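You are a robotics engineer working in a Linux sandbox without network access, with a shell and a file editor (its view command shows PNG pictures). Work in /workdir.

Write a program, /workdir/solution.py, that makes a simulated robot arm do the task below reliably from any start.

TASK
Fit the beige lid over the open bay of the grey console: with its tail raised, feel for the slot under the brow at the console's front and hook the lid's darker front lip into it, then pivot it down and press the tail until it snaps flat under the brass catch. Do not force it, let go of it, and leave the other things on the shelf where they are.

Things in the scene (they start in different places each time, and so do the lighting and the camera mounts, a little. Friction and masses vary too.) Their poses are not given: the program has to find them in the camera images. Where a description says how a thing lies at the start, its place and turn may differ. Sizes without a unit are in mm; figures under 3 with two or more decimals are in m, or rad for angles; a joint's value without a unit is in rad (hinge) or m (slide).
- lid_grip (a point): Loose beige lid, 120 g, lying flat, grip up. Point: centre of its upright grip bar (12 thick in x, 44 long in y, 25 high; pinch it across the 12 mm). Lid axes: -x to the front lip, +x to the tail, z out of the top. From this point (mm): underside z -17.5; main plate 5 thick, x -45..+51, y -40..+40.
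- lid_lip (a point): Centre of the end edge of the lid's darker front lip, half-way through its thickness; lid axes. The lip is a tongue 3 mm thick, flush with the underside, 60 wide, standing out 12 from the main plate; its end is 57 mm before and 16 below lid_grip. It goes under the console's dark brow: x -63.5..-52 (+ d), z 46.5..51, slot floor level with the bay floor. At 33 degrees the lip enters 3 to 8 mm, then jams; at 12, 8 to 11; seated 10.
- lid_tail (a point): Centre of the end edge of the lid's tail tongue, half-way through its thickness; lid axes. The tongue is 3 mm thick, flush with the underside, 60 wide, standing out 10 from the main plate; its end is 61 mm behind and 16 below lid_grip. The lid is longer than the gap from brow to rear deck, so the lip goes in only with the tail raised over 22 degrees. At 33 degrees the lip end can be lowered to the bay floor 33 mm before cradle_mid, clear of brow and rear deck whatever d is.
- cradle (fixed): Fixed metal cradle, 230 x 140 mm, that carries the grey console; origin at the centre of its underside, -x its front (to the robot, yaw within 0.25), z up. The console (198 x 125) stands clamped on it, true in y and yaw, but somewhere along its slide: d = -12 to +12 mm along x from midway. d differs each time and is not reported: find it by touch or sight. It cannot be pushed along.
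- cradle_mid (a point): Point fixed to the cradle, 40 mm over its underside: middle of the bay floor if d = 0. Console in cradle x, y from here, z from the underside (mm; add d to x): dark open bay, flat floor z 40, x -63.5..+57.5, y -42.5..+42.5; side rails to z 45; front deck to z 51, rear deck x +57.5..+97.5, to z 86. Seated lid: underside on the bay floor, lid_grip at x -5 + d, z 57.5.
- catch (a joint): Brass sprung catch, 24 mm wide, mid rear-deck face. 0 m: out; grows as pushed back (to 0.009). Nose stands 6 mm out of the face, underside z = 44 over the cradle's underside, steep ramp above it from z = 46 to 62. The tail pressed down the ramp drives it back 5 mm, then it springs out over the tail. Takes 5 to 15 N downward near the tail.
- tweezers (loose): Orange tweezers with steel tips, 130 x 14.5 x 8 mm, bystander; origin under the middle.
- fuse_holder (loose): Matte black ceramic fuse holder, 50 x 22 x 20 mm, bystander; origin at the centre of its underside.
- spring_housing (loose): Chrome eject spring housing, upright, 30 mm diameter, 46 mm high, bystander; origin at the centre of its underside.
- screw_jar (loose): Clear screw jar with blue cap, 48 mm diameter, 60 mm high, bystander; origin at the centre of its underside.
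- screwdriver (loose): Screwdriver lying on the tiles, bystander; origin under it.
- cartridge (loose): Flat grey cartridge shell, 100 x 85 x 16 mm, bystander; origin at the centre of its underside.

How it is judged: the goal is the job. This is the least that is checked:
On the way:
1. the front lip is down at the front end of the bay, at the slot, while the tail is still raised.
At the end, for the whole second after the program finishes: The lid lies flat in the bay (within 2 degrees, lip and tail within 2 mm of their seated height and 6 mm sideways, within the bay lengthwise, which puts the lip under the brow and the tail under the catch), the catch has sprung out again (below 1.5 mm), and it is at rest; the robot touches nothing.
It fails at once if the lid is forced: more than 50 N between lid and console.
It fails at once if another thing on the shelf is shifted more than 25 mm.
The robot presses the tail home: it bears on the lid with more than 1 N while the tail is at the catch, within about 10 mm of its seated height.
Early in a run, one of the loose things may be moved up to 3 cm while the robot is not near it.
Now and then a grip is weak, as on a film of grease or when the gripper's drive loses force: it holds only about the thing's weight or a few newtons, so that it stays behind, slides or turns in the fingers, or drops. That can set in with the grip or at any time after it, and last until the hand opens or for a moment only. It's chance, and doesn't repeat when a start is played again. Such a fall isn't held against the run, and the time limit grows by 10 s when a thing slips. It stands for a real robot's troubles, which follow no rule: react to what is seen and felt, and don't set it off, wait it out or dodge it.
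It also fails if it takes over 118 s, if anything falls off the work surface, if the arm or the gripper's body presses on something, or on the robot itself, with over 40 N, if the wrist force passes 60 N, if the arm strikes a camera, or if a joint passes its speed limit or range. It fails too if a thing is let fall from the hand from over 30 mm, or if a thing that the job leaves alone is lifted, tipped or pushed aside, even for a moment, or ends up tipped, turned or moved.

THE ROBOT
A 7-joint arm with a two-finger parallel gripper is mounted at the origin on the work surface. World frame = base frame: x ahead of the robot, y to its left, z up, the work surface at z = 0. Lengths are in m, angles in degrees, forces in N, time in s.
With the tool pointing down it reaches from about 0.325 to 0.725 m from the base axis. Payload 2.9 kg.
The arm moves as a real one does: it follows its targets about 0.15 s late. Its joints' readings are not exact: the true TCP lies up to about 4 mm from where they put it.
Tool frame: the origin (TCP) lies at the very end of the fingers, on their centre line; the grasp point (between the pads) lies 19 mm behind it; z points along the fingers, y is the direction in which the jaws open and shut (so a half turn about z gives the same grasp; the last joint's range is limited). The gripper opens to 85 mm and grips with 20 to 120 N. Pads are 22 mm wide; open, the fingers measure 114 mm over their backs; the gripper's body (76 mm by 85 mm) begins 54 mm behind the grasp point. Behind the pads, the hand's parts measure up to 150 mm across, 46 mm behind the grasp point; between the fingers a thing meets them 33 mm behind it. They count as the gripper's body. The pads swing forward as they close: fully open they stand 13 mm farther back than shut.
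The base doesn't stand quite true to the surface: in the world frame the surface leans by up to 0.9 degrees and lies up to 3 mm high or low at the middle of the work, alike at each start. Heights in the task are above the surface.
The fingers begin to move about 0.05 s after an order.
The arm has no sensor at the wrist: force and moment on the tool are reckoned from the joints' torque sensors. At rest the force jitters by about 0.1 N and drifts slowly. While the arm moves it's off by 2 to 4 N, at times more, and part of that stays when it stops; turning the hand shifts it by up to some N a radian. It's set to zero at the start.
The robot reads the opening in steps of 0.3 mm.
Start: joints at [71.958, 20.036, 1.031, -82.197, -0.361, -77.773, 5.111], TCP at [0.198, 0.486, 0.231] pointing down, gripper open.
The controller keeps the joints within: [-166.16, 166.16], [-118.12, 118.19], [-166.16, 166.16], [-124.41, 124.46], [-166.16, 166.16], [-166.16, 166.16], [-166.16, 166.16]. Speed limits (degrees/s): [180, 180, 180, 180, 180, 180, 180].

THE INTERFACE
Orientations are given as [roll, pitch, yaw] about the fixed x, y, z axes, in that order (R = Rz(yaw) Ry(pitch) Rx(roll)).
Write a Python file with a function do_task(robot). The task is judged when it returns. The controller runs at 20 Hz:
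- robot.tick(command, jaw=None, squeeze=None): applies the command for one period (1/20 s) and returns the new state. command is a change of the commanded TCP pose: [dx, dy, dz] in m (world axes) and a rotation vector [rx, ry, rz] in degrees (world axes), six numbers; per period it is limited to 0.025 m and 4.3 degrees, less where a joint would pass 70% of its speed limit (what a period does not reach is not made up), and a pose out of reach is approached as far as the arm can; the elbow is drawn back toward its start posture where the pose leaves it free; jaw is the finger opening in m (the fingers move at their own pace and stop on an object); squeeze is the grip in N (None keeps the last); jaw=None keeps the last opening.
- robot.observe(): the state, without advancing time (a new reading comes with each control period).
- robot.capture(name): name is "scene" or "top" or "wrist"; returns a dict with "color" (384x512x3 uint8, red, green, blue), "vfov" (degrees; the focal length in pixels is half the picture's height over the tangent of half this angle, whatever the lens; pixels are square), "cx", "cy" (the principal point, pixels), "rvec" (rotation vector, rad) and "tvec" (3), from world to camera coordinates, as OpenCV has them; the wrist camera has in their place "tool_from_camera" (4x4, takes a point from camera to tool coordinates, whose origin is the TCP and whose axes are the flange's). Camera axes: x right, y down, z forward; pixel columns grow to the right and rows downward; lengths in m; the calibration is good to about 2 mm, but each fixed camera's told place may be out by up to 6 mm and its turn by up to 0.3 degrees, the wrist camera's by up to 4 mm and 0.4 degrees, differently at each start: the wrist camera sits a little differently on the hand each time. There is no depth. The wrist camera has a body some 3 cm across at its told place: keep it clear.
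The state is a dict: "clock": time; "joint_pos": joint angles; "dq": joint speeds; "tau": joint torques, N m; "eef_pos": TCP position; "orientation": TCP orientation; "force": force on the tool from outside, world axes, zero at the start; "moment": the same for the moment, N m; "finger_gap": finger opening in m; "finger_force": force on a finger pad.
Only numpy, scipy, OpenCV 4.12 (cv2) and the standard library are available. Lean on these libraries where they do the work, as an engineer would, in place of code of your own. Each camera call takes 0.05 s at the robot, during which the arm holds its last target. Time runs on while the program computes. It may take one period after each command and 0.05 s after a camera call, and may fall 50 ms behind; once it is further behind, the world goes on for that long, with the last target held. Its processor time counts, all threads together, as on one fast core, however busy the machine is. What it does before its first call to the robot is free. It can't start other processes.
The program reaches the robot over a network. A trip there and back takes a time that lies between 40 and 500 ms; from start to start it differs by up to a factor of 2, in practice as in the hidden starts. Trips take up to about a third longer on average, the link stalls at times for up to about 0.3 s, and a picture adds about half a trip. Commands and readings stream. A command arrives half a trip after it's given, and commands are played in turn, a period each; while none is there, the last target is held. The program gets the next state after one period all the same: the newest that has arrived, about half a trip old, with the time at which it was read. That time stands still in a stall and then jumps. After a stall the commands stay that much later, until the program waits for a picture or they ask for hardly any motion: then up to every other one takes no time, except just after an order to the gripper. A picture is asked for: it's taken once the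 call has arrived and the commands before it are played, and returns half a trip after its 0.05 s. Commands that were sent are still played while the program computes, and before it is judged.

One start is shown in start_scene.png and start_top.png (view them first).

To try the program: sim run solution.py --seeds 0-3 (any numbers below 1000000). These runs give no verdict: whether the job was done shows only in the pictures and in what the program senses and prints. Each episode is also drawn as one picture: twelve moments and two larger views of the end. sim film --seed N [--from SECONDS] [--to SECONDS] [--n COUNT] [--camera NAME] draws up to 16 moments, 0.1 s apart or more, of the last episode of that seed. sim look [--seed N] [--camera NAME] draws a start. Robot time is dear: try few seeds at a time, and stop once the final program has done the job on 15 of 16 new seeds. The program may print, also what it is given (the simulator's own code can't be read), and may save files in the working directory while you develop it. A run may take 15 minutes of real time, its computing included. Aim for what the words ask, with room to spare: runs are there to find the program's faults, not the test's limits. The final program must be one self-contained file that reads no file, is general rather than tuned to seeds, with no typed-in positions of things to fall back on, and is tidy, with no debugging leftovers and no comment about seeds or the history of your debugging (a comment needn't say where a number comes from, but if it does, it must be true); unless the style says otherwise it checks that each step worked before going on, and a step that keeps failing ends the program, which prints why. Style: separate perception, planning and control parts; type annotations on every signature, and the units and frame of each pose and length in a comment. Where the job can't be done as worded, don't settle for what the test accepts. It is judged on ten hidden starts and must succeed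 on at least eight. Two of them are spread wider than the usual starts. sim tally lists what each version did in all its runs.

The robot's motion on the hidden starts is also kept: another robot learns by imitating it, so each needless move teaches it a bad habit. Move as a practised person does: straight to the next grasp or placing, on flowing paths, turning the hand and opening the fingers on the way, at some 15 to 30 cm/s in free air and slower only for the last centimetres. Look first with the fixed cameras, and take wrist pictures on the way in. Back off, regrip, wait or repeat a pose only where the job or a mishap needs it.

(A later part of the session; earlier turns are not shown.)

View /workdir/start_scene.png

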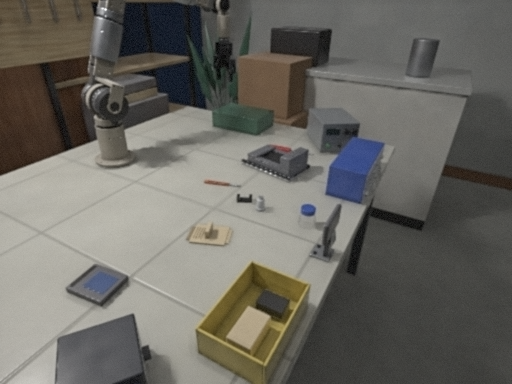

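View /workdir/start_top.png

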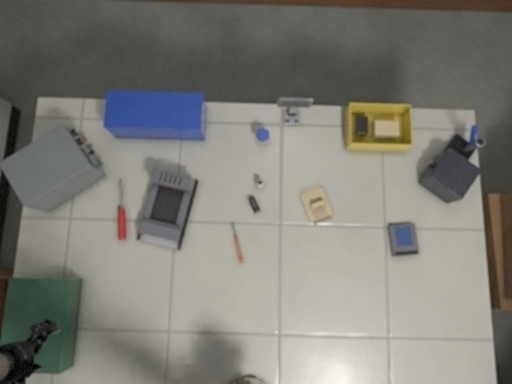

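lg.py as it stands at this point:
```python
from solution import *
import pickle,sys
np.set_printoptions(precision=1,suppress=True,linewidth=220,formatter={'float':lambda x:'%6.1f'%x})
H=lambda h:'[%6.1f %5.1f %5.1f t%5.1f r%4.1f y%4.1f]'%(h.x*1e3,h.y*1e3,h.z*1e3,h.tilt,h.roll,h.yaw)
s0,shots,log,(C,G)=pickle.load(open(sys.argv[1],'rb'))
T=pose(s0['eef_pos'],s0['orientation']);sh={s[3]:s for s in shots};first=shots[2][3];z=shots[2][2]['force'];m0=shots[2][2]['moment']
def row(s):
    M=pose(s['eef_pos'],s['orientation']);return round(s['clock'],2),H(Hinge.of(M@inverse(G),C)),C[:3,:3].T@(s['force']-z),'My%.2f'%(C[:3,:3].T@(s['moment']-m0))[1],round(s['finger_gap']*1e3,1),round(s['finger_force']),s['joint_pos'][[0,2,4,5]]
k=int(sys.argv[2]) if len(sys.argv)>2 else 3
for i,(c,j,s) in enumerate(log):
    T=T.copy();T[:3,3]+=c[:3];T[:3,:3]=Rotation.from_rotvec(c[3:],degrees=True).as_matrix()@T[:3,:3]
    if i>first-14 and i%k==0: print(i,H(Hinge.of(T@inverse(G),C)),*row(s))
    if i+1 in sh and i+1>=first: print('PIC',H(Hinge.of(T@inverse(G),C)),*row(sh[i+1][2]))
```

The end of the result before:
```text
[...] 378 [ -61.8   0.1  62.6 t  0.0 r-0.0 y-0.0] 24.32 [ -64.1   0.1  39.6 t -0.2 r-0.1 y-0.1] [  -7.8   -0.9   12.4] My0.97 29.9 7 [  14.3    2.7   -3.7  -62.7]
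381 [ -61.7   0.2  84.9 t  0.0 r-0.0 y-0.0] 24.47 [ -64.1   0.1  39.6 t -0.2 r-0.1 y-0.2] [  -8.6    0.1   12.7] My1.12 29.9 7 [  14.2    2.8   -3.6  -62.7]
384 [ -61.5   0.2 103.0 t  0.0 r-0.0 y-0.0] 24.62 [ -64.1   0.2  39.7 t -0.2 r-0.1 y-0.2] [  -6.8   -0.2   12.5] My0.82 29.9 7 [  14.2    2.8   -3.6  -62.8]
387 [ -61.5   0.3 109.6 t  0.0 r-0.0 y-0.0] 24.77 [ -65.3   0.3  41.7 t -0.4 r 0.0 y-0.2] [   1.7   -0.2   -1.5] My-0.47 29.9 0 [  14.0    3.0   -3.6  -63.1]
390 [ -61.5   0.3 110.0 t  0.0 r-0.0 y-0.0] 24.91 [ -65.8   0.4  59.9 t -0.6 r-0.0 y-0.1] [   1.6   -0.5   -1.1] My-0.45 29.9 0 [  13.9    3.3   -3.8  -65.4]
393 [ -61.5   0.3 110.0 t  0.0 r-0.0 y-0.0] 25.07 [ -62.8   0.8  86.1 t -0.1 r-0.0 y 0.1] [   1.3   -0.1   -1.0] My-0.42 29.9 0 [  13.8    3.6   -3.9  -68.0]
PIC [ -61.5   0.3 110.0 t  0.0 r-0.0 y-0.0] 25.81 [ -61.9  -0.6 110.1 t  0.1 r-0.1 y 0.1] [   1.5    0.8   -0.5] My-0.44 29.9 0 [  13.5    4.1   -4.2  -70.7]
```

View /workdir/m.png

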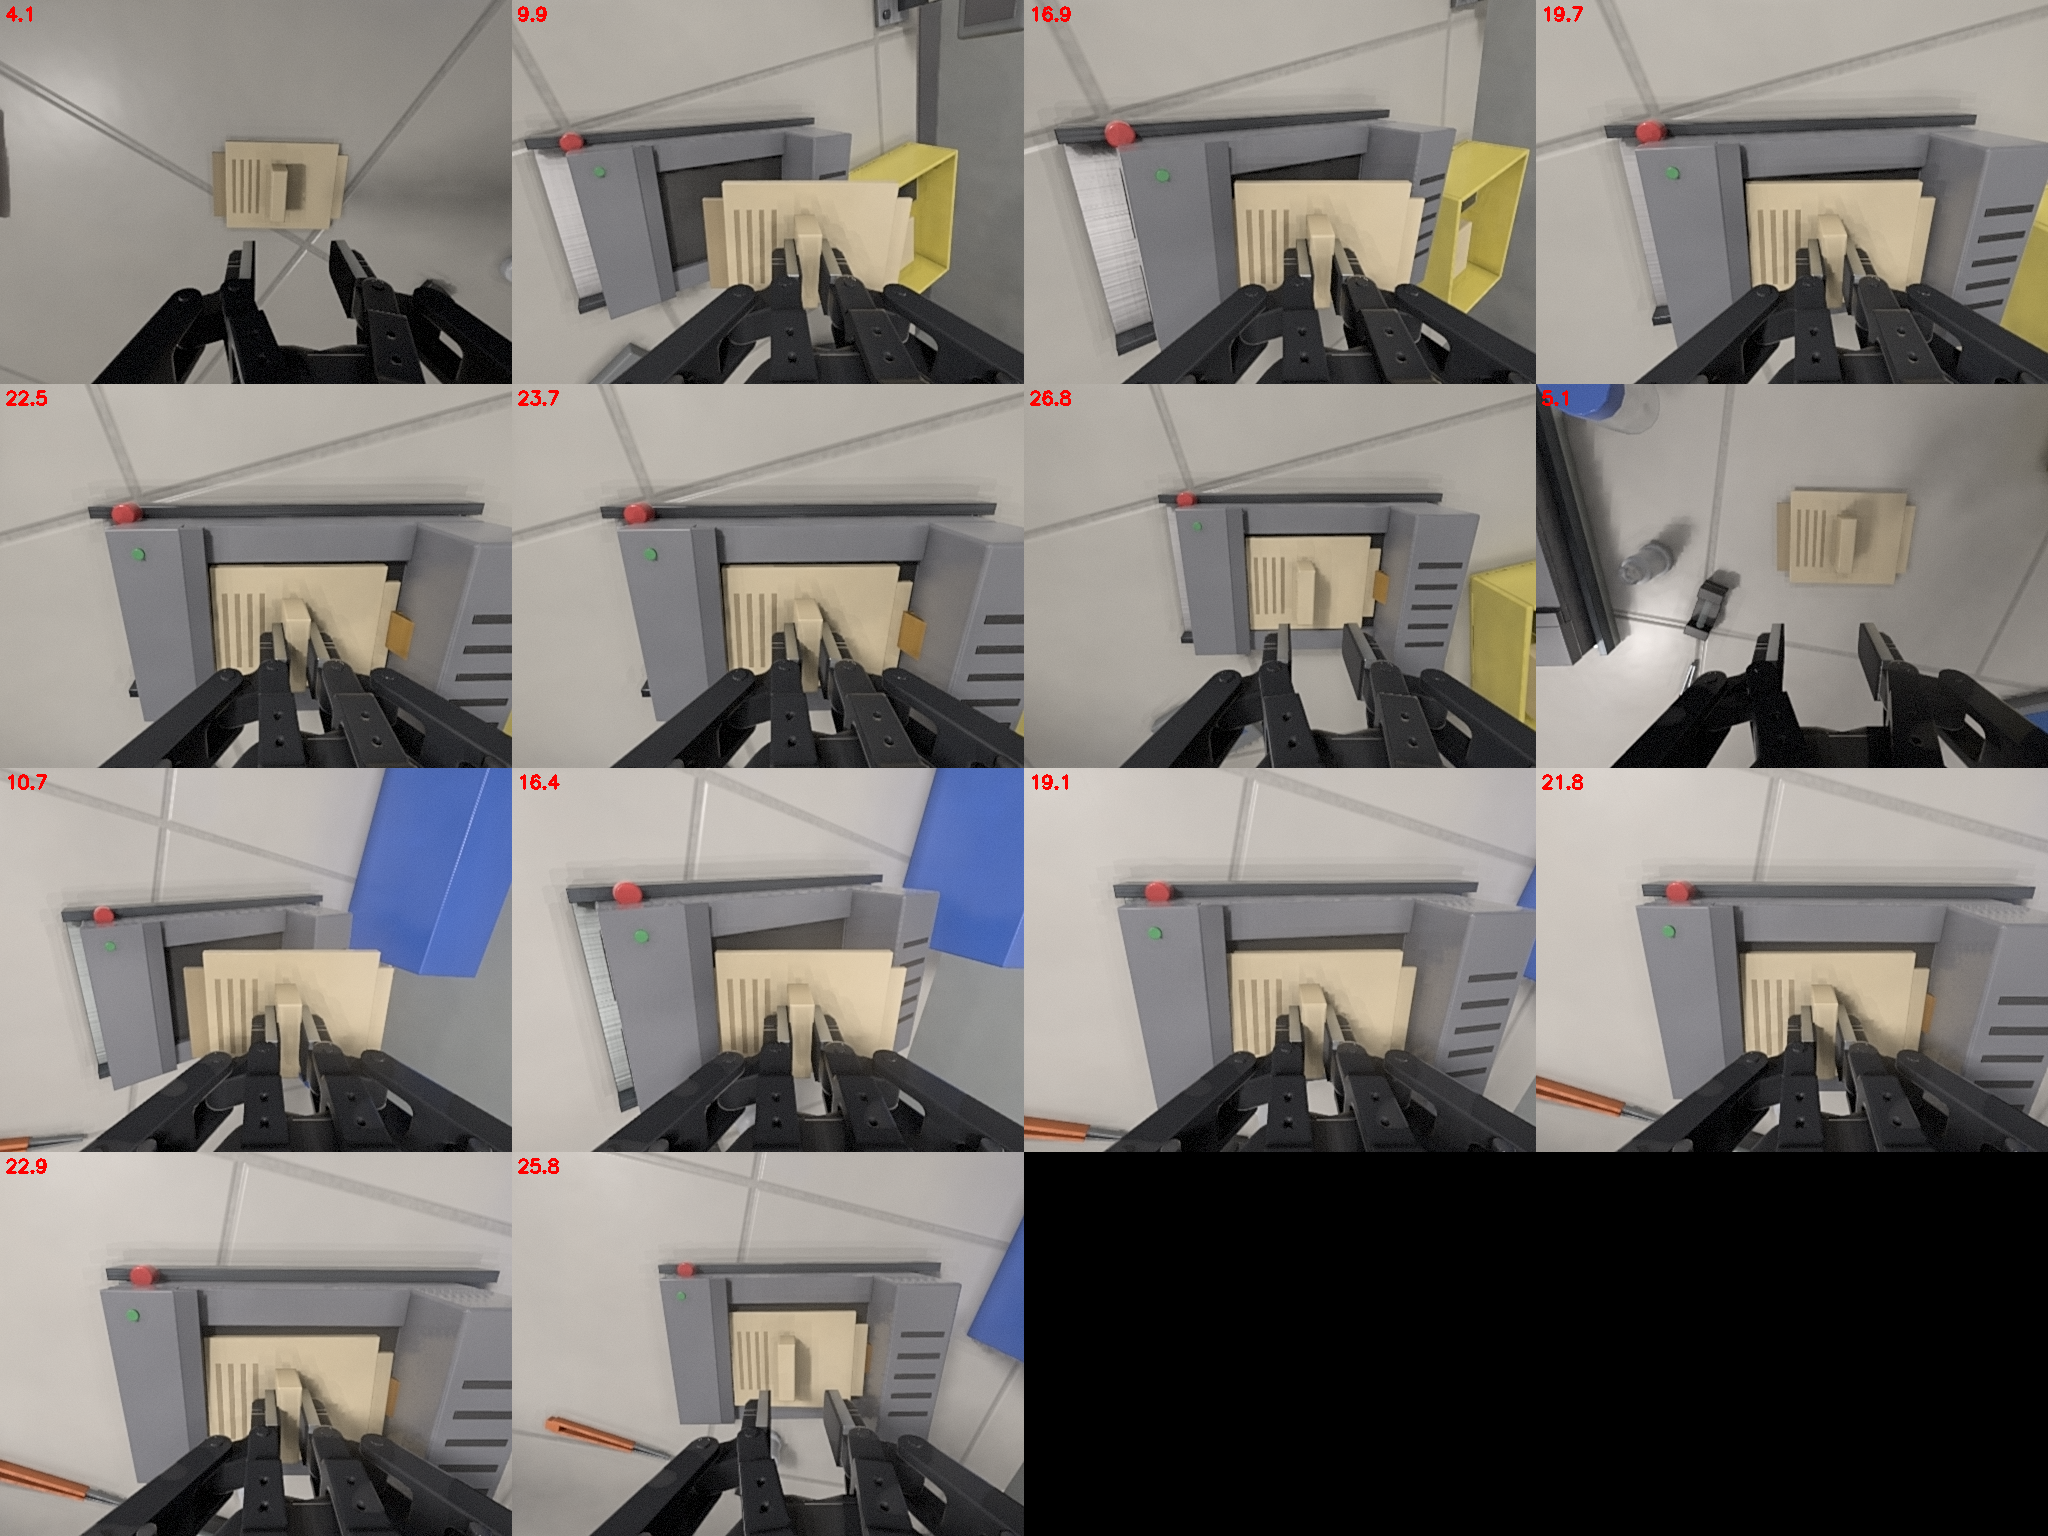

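```bash
cd /workdir; python3 lg.py d/r_02089.pk 3 | cut -c1-150
```

```text
141 [ -43.0  20.7 103.6 t 27.8 r 1.5 y-3.0] 8.56 [ -99.2 184.6 110.4 t 15.4 r 1.4 y-20.0] [   1.1    1.9    0.6] My-0.41 10.5 70 [   3.3   -3.1  -10.6
144 [ -38.6   9.2 103.3 t 28.6 r 1.5 y-1.8] 8.72 [ -85.4 141.4 109.5 t 18.5 r 1.3 y-15.6] [   1.3    1.0    0.2] My-0.40 10.5 70 [  -0.7   -3.1  -10.8
147 [ -38.3   8.5 103.3 t 28.7 r 1.5 y-1.7] 8.86 [ -72.5 102.0 109.0 t 21.4 r 0.9 y-11.4] [   0.8    1.2    0.6] My-0.27 10.5 70 [  -5.2   -2.2  -10.4
150 [ -38.3   8.5 103.3 t 28.7 r 1.5 y-1.7] 9.01 [ -59.1  63.4 107.8 t 24.2 r 0.9 y-7.1] [  -0.5   -0.0    0.3] My0.00 10.5 70 [ -11.1   -0.2   -8.5  
PIC [ -38.3   8.5 103.3 t 28.7 r 1.5 y-1.7] 9.87 [ -37.2   9.6 106.3 t 29.0 r 1.3 y-1.3] [   0.0    0.0    0.0] My0.00 10.5 70 [ -21.5    4.7   -2.3  
153 [ -38.4   8.4 102.7 t 28.7 r 1.5 y-1.7] 10.12 [ -38.0   8.9 104.1 t 28.9 r 1.3 y-1.4] [   0.1   -0.1    0.8] My0.01 10.5 70 [ -21.5    4.6   -2.3 
156 [ -39.3   7.2  95.3 t 28.9 r 1.3 y-1.4] 10.27 [ -38.0   8.7 103.8 t 28.8 r 1.3 y-1.4] [  -0.0    0.0    0.6] My-0.03 10.5 70 [ -21.5    4.6   -2.3
159 [ -41.2   4.7  79.1 t 29.4 r 0.8 y-0.8] 10.42 [ -38.1   8.6 103.6 t 28.8 r 1.4 y-1.5] [  -0.1   -0.2    1.0] My-0.03 10.5 70 [ -21.5    4.6   -2.3
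162 [ -43.1   2.1  62.2 t 29.9 r 0.2 y-0.1] 10.57 [ -38.2   8.1 103.6 t 28.8 r 1.4 y-1.5] [  -0.1   -0.2    0.7] My-0.02 10.5 70 [ -21.5    4.5   -2.3
165 [ -43.9   0.8  51.0 t 30.2 r-0.0 y 0.2] 10.72 [ -38.2   6.8 103.1 t 28.9 r 1.4 y-1.7] [   0.3    0.1    1.6] My-0.08 10.5 70 [ -21.5    4.4   -2.1
168 [ -44.0   0.7  44.8 t 30.2 r-0.1 y 0.2] 10.86 [ -38.9   4.9  98.2 t 29.0 r 1.2 y-1.5] [  -0.2    0.6    1.8] My-0.01 10.5 70 [ -21.4    4.0   -1.9
171 [ -43.9   0.6  41.7 t 30.2 r-0.1 y 0.2] 11.02 [ -40.6   3.6  84.0 t 29.4 r 0.8 y-0.9] [   0.1    0.8   -0.2] My0.01 10.5 70 [ -21.1    3.5   -1.7 
174 [ -43.9   0.6  41.2 t 30.2 r-0.1 y 0.2] 11.17 [ -42.8   1.3  67.4 t 29.8 r 0.3 y-0.3] [  -1.0    0.2   -1.0] My0.21 10.5 70 [ -20.8    2.9   -1.5 
177 [ -45.7   0.6  40.0 t 30.2 r-0.1 y 0.2] 11.32 [ -44.0  -0.2  54.6 t 30.1 r-0.1 y 0.1] [  -1.2   -0.0   -1.2] My0.26 10.5 70 [ -20.5    2.5   -1.3 
180 [ -47.5   0.6  38.7 t 30.2 r-0.1 y 0.2] 11.47 [ -44.0  -0.4  47.1 t 30.3 r-0.2 y 0.3] [  -1.3    0.5   -1.1] My0.28 10.5 70 [ -20.3    2.2   -0.9 
183 [ -49.3   0.6  37.5 t 30.2 r-0.1 y 0.2] 11.61 [ -43.9  -0.3  43.1 t 30.3 r-0.2 y 0.4] [  -1.1    0.9   -0.7] My0.24 10.5 70 [ -20.1    1.9   -0.6 
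186 [ -50.9   0.6  37.3 t 30.2 r-0.1 y 0.2] 11.77 [ -43.7   0.3  41.9 t 30.4 r 0.1 y-0.3] [  -0.3    0.8    1.0] My0.05 10.5 70 [ -19.9    1.7   -0.2 
189 [ -51.5   0.6  37.1 t 30.2 r-0.1 y 0.2] 11.92 [ -43.9  -0.1  41.6 t 30.5 r-0.0 y 0.0] [   0.1    1.0    4.2] My-0.20 10.5 70 [ -19.7    1.4    0.1
192 [ -53.3   0.6  37.2 t 30.2 r-0.1 y 0.2] 12.07 [ -43.9  -0.3  41.3 t 30.7 r-0.1 y 0.1] [   1.0    0.9    8.7] My-0.62 10.5 71 [ -19.6    1.2    0.5
195 [ -55.1   0.6  37.4 t 30.2 r-0.1 y 0.2] 12.22 [ -43.7  -0.4  41.0 t 31.0 r-0.1 y 0.1] [   0.2    1.7   13.1] My-0.82 10.5 71 [ -19.4    1.0    0.9
198 [ -56.9   0.6  37.1 t 30.2 r-0.1 y 0.2] 12.37 [ -43.7  -0.5  40.9 t 31.2 r-0.2 y 0.1] [   1.8    1.8   16.5] My-1.25 10.5 72 [ -19.3    0.8    1.2
201 [ -58.7   0.6  37.4 t 30.2 r-0.1 y 0.2] 12.52 [ -43.8  -0.5  40.9 t 31.3 r-0.2 y 0.1] [   3.1    1.8   17.0] My-1.56 10.5 72 [ -19.2    0.6    1.5
204 [ -60.5   0.6  37.1 t 30.2 r-0.1 y 0.2] 12.67 [ -44.7  -0.6  40.8 t 31.3 r-0.2 y 0.2] [   3.5    1.4   17.6] My-1.72 10.5 72 [ -19.1    0.5    1.8
207 [ -60.8   0.6  37.3 t 30.2 r-0.1 y 0.2] 12.82 [ -46.7  -0.9  40.8 t 31.3 r-0.2 y 0.1] [   4.0    1.7   16.8] My-1.79 10.5 72 [ -19.0    0.3    2.1
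210 [ -61.1   0.6  37.1 t 30.2 r-0.1 y 0.2] 12.96 [ -48.3  -0.9  40.8 t 31.3 r-0.2 y 0.1] [   4.7    1.2   17.4] My-1.86 10.5 72 [ -18.9    0.1    2.4
213 [ -61.4   0.6  37.3 t 30.2 r-0.1 y 0.2] 13.11 [ -50.1  -0.9  40.8 t 31.3 r-0.2 y 0.2] [   4.6    1.4   17.4] My-1.85 10.5 72 [ -18.8   -0.0    2.7
216 [ -61.7   0.6  37.1 t 30.2 r-0.1 y 0.2] 13.27 [ -52.0  -1.0  40.8 t 31.3 r-0.2 y 0.1] [   4.3    1.0   17.6] My-1.83 10.5 72 [ -18.7   -0.2    3.1
219 [ -62.0   0.6  37.3 t 30.2 r-0.1 y 0.2] 13.42 [ -52.8  -1.0  40.8 t 31.3 r-0.2 y 0.1] [   3.6    0.9   17.6] My-1.74 10.5 72 [ -18.6   -0.3    3.3
222 [ -62.3   0.6  37.1 t 30.2 r-0.1 y 0.2] 13.57 [ -53.2  -1.0  40.8 t 31.3 r-0.2 y 0.1] [   3.7    0.7   17.8] My-1.76 10.5 72 [ -18.5   -0.5    3.6
225 [ -62.6   0.6  37.3 t 30.2 r-0.1 y 0.2] 13.72 [ -53.4  -1.0  40.8 t 31.3 r-0.2 y 0.1] [   3.4    0.8   18.1] My-1.77 10.5 72 [ -18.4   -0.6    3.8
228 [ -62.9   0.6  37.1 t 30.2 r-0.1 y 0.2] 13.86 [ -53.7  -1.0  40.8 t 31.3 r-0.2 y 0.1] [   3.5    0.8   18.0] My-1.77 10.5 72 [ -18.3   -0.7    4.0
231 [ -63.2   0.6  37.3 t 30.2 r-0.1 y 0.2] 14.02 [ -53.9  -1.0  40.8 t 31.3 r-0.2 y 0.1] [   3.4    1.0   18.4] My-1.74 10.5 72 [ -18.2   -0.8    4.2
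234 [ -63.5   0.6  37.1 t 30.2 r-0.1 y 0.2] 14.18 [ -54.3  -1.0  40.8 t 31.3 r-0.2 y 0.1] [   3.5    1.1   18.1] My-1.76 10.5 72 [ -18.1   -1.0    4.4
237 [ -63.8   0.6  37.3 t 30.2 r-0.1 y 0.2] 14.31 [ -54.6  -1.0  40.8 t 31.3 r-0.2 y 0.1] [   3.2    1.1   18.1] My-1.68 10.5 72 [ -18.0   -1.1    4.6
240 [ -64.1   0.6  37.0 t 30.2 r-0.1 y 0.2] 14.47 [ -54.9  -1.0  40.8 t 31.3 r-0.2 y 0.1] [   3.5    0.8   18.1] My-1.72 10.5 72 [ -18.0   -1.2    4.7
243 [ -64.4   0.6  37.3 t 30.2 r-0.1 y 0.2] 14.62 [ -55.2  -1.0  40.8 t 31.3 r-0.2 y 0.1] [   3.5    0.8   18.5] My-1.76 10.5 72 [ -17.9   -1.3    4.9
246 [ -64.7   0.6  37.0 t 30.2 r-0.1 y 0.2] 14.77 [ -55.3  -1.1  40.8 t 31.3 r-0.2 y 0.1] [   3.7    1.0   18.2] My-1.76 10.5 72 [ -17.8   -1.4    5.1
249 [ -65.0   0.6  37.3 t 30.2 r-0.1 y 0.2] 14.91 [ -55.7  -1.0  40.8 t 31.3 r-0.2 y 0.1] [   3.9    0.9   17.7] My-1.75 10.5 72 [ -17.8   -1.4    5.2
252 [ -65.3   0.6  37.0 t 30.2 r-0.1 y 0.2] 15.07 [ -56.2  -1.0  40.8 t 31.3 r-0.2 y 0.1] [   3.6    0.8   18.2] My-1.77 10.5 72 [ -17.7   -1.5    5.4
255 [ -65.6   0.6  37.3 t 30.2 r-0.1 y 0.2] 15.22 [ -56.5  -1.0  40.8 t 31.3 r-0.2 y 0.1] [   3.5    0.8   17.8] My-1.72 10.5 72 [ -17.6   -1.6    5.5
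258 [ -65.9   0.6  37.0 t 30.2 r-0.1 y 0.2] 15.36 [ -56.8  -1.1  40.8 t 31.3 r-0.2 y 0.1] [   3.3    0.6   18.5] My-1.72 10.5 72 [ -17.6   -1.7    5.7
261 [ -66.2   0.6  37.3 t 30.2 r-0.1 y 0.2] 15.53 [ -57.1  -1.0  40.8 t 31.3 r-0.2 y 0.1] [   3.6    0.4   17.5] My-1.77 10.5 72 [ -17.5   -1.8    5.8
264 [ -66.5   0.6  37.0 t 30.2 r-0.1 y 0.2] 15.67 [ -57.3  -1.0  40.8 t 31.3 r-0.2 y 0.1] [   3.8    0.5   17.9] My-1.80 10.5 72 [ -17.5   -1.8    5.9
267 [ -66.8   0.6  37.3 t 30.2 r-0.1 y 0.2] 15.82 [ -57.3  -1.1  40.9 t 31.4 r-0.2 y 0.2] [   4.8    0.4   17.0] My-1.92 10.5 71 [ -17.4   -1.9    6.0
270 [ -66.8   0.6  37.3 t 30.2 r-0.1 y 0.2] 15.97 [ -57.5  -1.1  40.9 t 31.4 r-0.3 y 0.2] [   5.3    0.6   16.9] My-2.01 10.5 71 [ -17.4   -2.0    6.2
PIC [ -66.8   0.6  37.3 t 30.2 r-0.1 y 0.2] 16.89 [ -58.0  -1.0  41.0 t 31.5 r-0.3 y 0.2] [   7.9    0.0   14.6] My-2.37 10.5 71 [ -17.2   -2.3    6.7
273 [ -66.8   0.6  37.3 t 30.2 r-0.1 y 0.2] 17.09 [ -58.0  -1.0  41.0 t 31.5 r-0.3 y 0.2] [   7.9    0.1   15.0] My-2.38 10.5 71 [ -17.2   -2.3    6.7
276 [ -64.6   0.9  37.5 t 27.9 r-0.0 y 0.2] 17.25 [ -58.0  -1.1  41.0 t 31.5 r-0.3 y 0.2] [   7.4    0.1   14.8] My-2.36 10.5 71 [ -17.2   -2.3    6.7
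279 [ -62.9   1.3  37.8 t 25.7 r-0.0 y 0.1] 17.39 [ -58.0  -1.1  41.0 t 31.5 r-0.3 y 0.2] [   8.2   -0.2   14.9] My-2.38 10.5 71 [ -17.2   -2.3    6.7
282 [ -62.4   1.6  38.0 t 23.5 r-0.0 y 0.0] 17.54 [ -58.0  -1.1  41.0 t 31.5 r-0.3 y 0.2] [   7.9   -0.3   15.0] My-2.37 10.5 71 [ -17.2   -2.3    6.7
285 [ -63.5   1.6  38.0 t 21.2 r-0.0 y 0.0] 17.69 [ -58.1  -1.1  41.1 t 31.4 r-0.3 y 0.2] [   8.6   -0.4   12.4] My-2.40 10.5 70 [ -17.1   -2.3    6.7
288 [ -64.7   1.6  38.0 t 19.0 r-0.0 y 0.0] 17.83 [ -58.5  -0.6  41.4 t 30.1 r-0.1 y-0.1] [   7.7   -1.0    8.0] My-1.98 10.5 70 [ -16.8   -2.7    6.4
291 [ -65.5   1.6  38.0 t 16.7 r-0.0 y 0.0] 18.0 [ -58.3  -0.3  41.2 t 27.6 r-0.0 y-0.2] [   3.2   -0.2   13.5] My-1.27 10.5 71 [ -16.3   -3.2    5.6 
294 [ -65.5   1.6  38.0 t 14.5 r-0.0 y 0.0] 18.14 [ -58.3  -0.2  41.1 t 25.4 r 0.0 y-0.3] [   2.3    0.2   15.1] My-1.06 10.5 72 [ -16.1   -3.4    4.8
297 [ -65.5   1.6  38.0 t 12.2 r-0.0 y 0.0] 18.29 [ -58.5   0.1  41.2 t 23.2 r 0.0 y-0.4] [   3.1    0.4   14.1] My-1.17 10.5 71 [ -16.0   -3.4    4.0
300 [ -65.5   1.6  38.0 t 10.0 r-0.0 y 0.0] 18.44 [ -59.9  -0.2  41.1 t 20.9 r 0.0 y-0.4] [   2.8    0.8   15.2] My-1.04 10.5 72 [ -16.0   -3.4    3.4
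303 [ -65.5   1.6  38.0 t  9.1 r 0.0 y 0.0] 18.6 [ -60.8  -0.0  41.2 t 18.6 r-0.1 y-0.2] [   3.1   -0.6   15.6] My-1.03 10.5 72 [ -16.1   -3.2    2.5 
306 [ -65.5   1.6  38.0 t  9.1 r 0.0 y 0.0] 18.74 [ -61.0   0.2  41.2 t 16.5 r-0.1 y-0.2] [   2.1   -0.4   15.6] My-0.78 10.5 72 [ -16.2   -2.8    1.8
PIC [ -65.5   1.6  38.0 t  9.1 r 0.0 y 0.0] 19.66 [ -61.2   0.7  41.1 t 10.1 r-0.1 y-0.2] [   2.9    0.3   17.0] My-0.68 10.5 72 [ -17.2   -1.0   -0.5
309 [ -65.5   1.6  38.0 t  8.7 r 0.0 y 0.0] 19.84 [ -61.3   0.7  41.0 t 10.1 r-0.1 y-0.2] [   3.2    0.3   17.0] My-0.67 10.5 72 [ -17.2   -1.0   -0.5
312 [ -65.5   1.6  38.0 t  7.8 r 0.0 y 0.0] 19.98 [ -61.3   0.7  41.0 t 10.1 r-0.1 y-0.2] [   2.9   -0.1   17.0] My-0.68 10.5 72 [ -17.2   -1.0   -0.5
315 [ -65.5   1.6  38.0 t  6.9 r 0.0 y 0.0] 20.13 [ -61.3   0.7  41.1 t 10.1 r-0.1 y-0.1] [   2.6    0.5   17.2] My-0.60 10.5 72 [ -17.2   -1.0   -0.5
318 [ -65.5   1.6  38.0 t  5.9 r 0.0 y 0.0] 20.29 [ -61.3   0.7  41.1 t 10.1 r-0.1 y-0.2] [   2.8    0.1   17.0] My-0.62 10.5 72 [ -17.2   -1.0   -0.5
321 [ -65.5   1.6  38.0 t  5.0 r 0.0 y 0.0] 20.44 [ -61.4   0.7  41.1 t  9.9 r-0.1 y-0.1] [   3.4    0.2   16.9] My-0.73 10.5 72 [ -17.3   -0.9   -0.6
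324 [ -65.5   1.6  38.0 t  4.0 r 0.0 y 0.0] 20.59 [ -61.4   0.7  41.1 t  9.1 r-0.1 y-0.1] [   3.9    0.5   17.2] My-0.72 10.5 72 [ -17.4   -0.6   -0.8
327 [ -65.5   1.6  38.0 t  3.1 r 0.0 y 0.0] 20.75 [ -61.3   0.8  41.0 t  8.2 r-0.1 y-0.1] [   3.8    0.5   17.8] My-0.69 10.5 73 [ -17.6   -0.3   -1.2
330 [ -65.5   1.6  38.0 t  2.1 r 0.0 y 0.0] 20.89 [ -61.4   0.8  41.0 t  7.3 r-0.1 y-0.1] [   3.3    0.1   17.8] My-0.58 10.5 73 [ -17.8    0.0   -1.5
333 [ -65.5   1.6  38.0 t  1.2 r 0.0 y 0.0] 21.04 [ -61.7   0.9  41.0 t  6.3 r-0.1 y-0.1] [   2.1    0.5   19.1] My-0.39 10.5 73 [ -17.9    0.4   -1.9
336 [ -65.5   1.6  38.0 t  0.3 r 0.0 y 0.0] 21.19 [ -62.0   0.9  41.0 t  5.3 r-0.1 y-0.1] [   1.7    0.5   20.0] My-0.22 10.5 73 [ -18.1    0.7   -2.2
339 [ -65.5   1.6  38.0 t -0.7 r 0.0 y 0.0] 21.35 [ -62.2   0.9  41.0 t  4.3 r-0.1 y-0.1] [   0.9    0.7   20.6] My-0.07 10.5 73 [ -18.3    1.1   -2.6
342 [ -65.5   1.6  38.0 t -1.0 r 0.0 y 0.0] 21.49 [ -62.2   1.0  41.1 t  3.4 r-0.1 y-0.1] [   0.4    1.3   21.7] My-0.04 10.5 73 [ -18.4    1.4   -2.9
345 [ -65.5   1.6  38.0 t -1.0 r 0.0 y 0.0] 21.64 [ -62.2   1.0  40.9 t  2.5 r-0.2 y-0.1] [   1.8    1.2   19.3] My-0.07 10.5 73 [ -18.6    1.8   -3.2
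PIC [ -65.5   1.6  38.0 t -1.0 r 0.0 y 0.0] 22.46 [ -62.5   0.9  41.8 t -0.2 r-0.1 y-0.1] [  -0.1    1.3   23.0] My-0.20 10.5 73 [ -19.1    3.0   -4.2
348 [ -65.5   1.6  38.0 t -1.0 r 0.0 y 0.0] 22.77 [ -62.5   0.9  41.8 t -0.2 r-0.1 y-0.1] [  -0.1    1.0   23.0] My-0.23 10.5 73 [ -19.1    3.0   -4.2
PIC [ -65.5   1.6  38.0 t -1.0 r 0.0 y 0.0] 23.66 [ -62.5   0.9  41.8 t -0.2 r-0.1 y-0.1] [  -0.2    1.0   23.9] My-0.22 10.5 73 [ -19.2    3.1   -4.4
351 [ -65.5   1.6  38.0 t -1.0 r 0.0 y 0.0] 23.92 [ -62.6   0.8  41.8 t -0.2 r-0.1 y-0.1] [  -0.3    0.8   23.8] My-0.23 10.5 73 [ -19.2    3.1   -4.4
354 [ -65.0   1.3  38.3 t -0.8 r 0.0 y 0.0] 24.07 [ -62.5   0.9  41.8 t -0.2 r-0.1 y-0.1] [  -0.3    0.9   23.7] My-0.25 10.5 73 [ -19.2    3.1   -4.4
357 [ -63.4   0.6  39.2 t -0.4 r 0.0 y 0.0] 24.22 [ -62.5   0.8  41.8 t -0.2 r-0.1 y-0.1] [   0.0    1.0   23.7] My-0.26 10.5 73 [ -19.2    3.2   -4.4
360 [ -62.2   0.1  39.9 t -0.1 r 0.0 y 0.0] 24.37 [ -62.5   0.9  41.8 t -0.2 r-0.1 y-0.1] [  -0.1    1.0   23.7] My-0.27 10.5 73 [ -19.2    3.1   -4.4
363 [ -62.0  -0.0  40.0 t  0.0 r-0.0 y 0.0] 24.52 [ -62.5   0.9  41.9 t -0.2 r-0.1 y-0.1] [  -0.3    0.4   23.9] My-0.23 10.5 73 [ -19.2    3.2   -4.4
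366 [ -62.0  -0.0  40.0 t  0.0 r-0.0 y 0.0] 24.68 [ -62.5   0.9  41.8 t -0.2 r-0.1 y-0.1] [  -0.0    1.3   24.5] My-0.21 10.5 73 [ -19.3    3.2   -4.4
369 [ -62.0  -0.0  40.0 t  0.0 r-0.0 y 0.0] 24.82 [ -62.5   0.8  41.8 t -0.2 r-0.1 y-0.1] [  -3.9    2.4   27.0] My0.41 10.5 73 [ -19.3    3.3   -4.4 
372 [ -62.0   0.0  42.4 t  0.0 r-0.0 y 0.0] 24.96 [ -61.9   0.3  41.7 t -0.1 r-0.0 y 0.3] [  -6.0    3.0   27.8] My0.91 10.5 74 [ -19.4    3.4   -4.4 
375 [ -61.9   0.0  55.8 t  0.0 r-0.0 y 0.0] 25.12 [ -60.6   0.2  38.5 t  0.2 r 0.0 y 0.5] [   3.5    1.1   -0.4] My-0.71 16.4 0 [ -19.5    3.5   -4.5 
378 [ -61.9   0.1  77.5 t  0.0 r-0.0 y 0.0] 25.26 [ -62.8   0.9  37.2 t -0.1 r 0.1 y 0.3] [  -1.1    1.1    0.5] My-0.48 29.9 1 [ -19.5    3.6   -4.6 
381 [ -61.8   0.1  98.1 t  0.0 r-0.0 y 0.0] 25.42 [ -62.2  -0.1  37.9 t  0.0 r-0.0 y 0.2] [   0.0    1.2    2.5] My-0.47 29.9 0 [ -19.7    3.8   -4.8 
384 [ -61.7   0.1 108.6 t  0.0 r-0.0 y 0.0] 25.57 [ -63.1  -0.4  38.3 t -0.1 r-0.0 y 0.2] [  -0.4    0.7    0.9] My-0.41 29.9 0 [ -19.8    3.9   -4.9 
387 [ -61.7   0.1 110.0 t  0.0 r-0.0 y 0.0] 25.71 [ -65.6  -0.4  46.8 t -0.5 r-0.0 y 0.1] [  -1.3    0.8    1.5] My-0.33 29.9 0 [ -19.9    4.1   -5.0 
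390 [ -61.7   0.1 110.0 t  0.0 r-0.0 y 0.0] 25.86 [ -63.2  -0.8  68.3 t -0.1 r-0.1 y 0.1] [  -1.7    1.2    1.8] My-0.23 29.9 0 [ -20.0    4.3   -5.0 
PIC [ -61.7   0.1 110.0 t  0.0 r-0.0 y 0.0] 26.77 [ -61.8  -0.8 110.0 t  0.1 r-0.1 y 0.2] [  -1.1   -0.0    1.1] My-0.34 29.9 0 [ -20.3    5.1   -5.3
```

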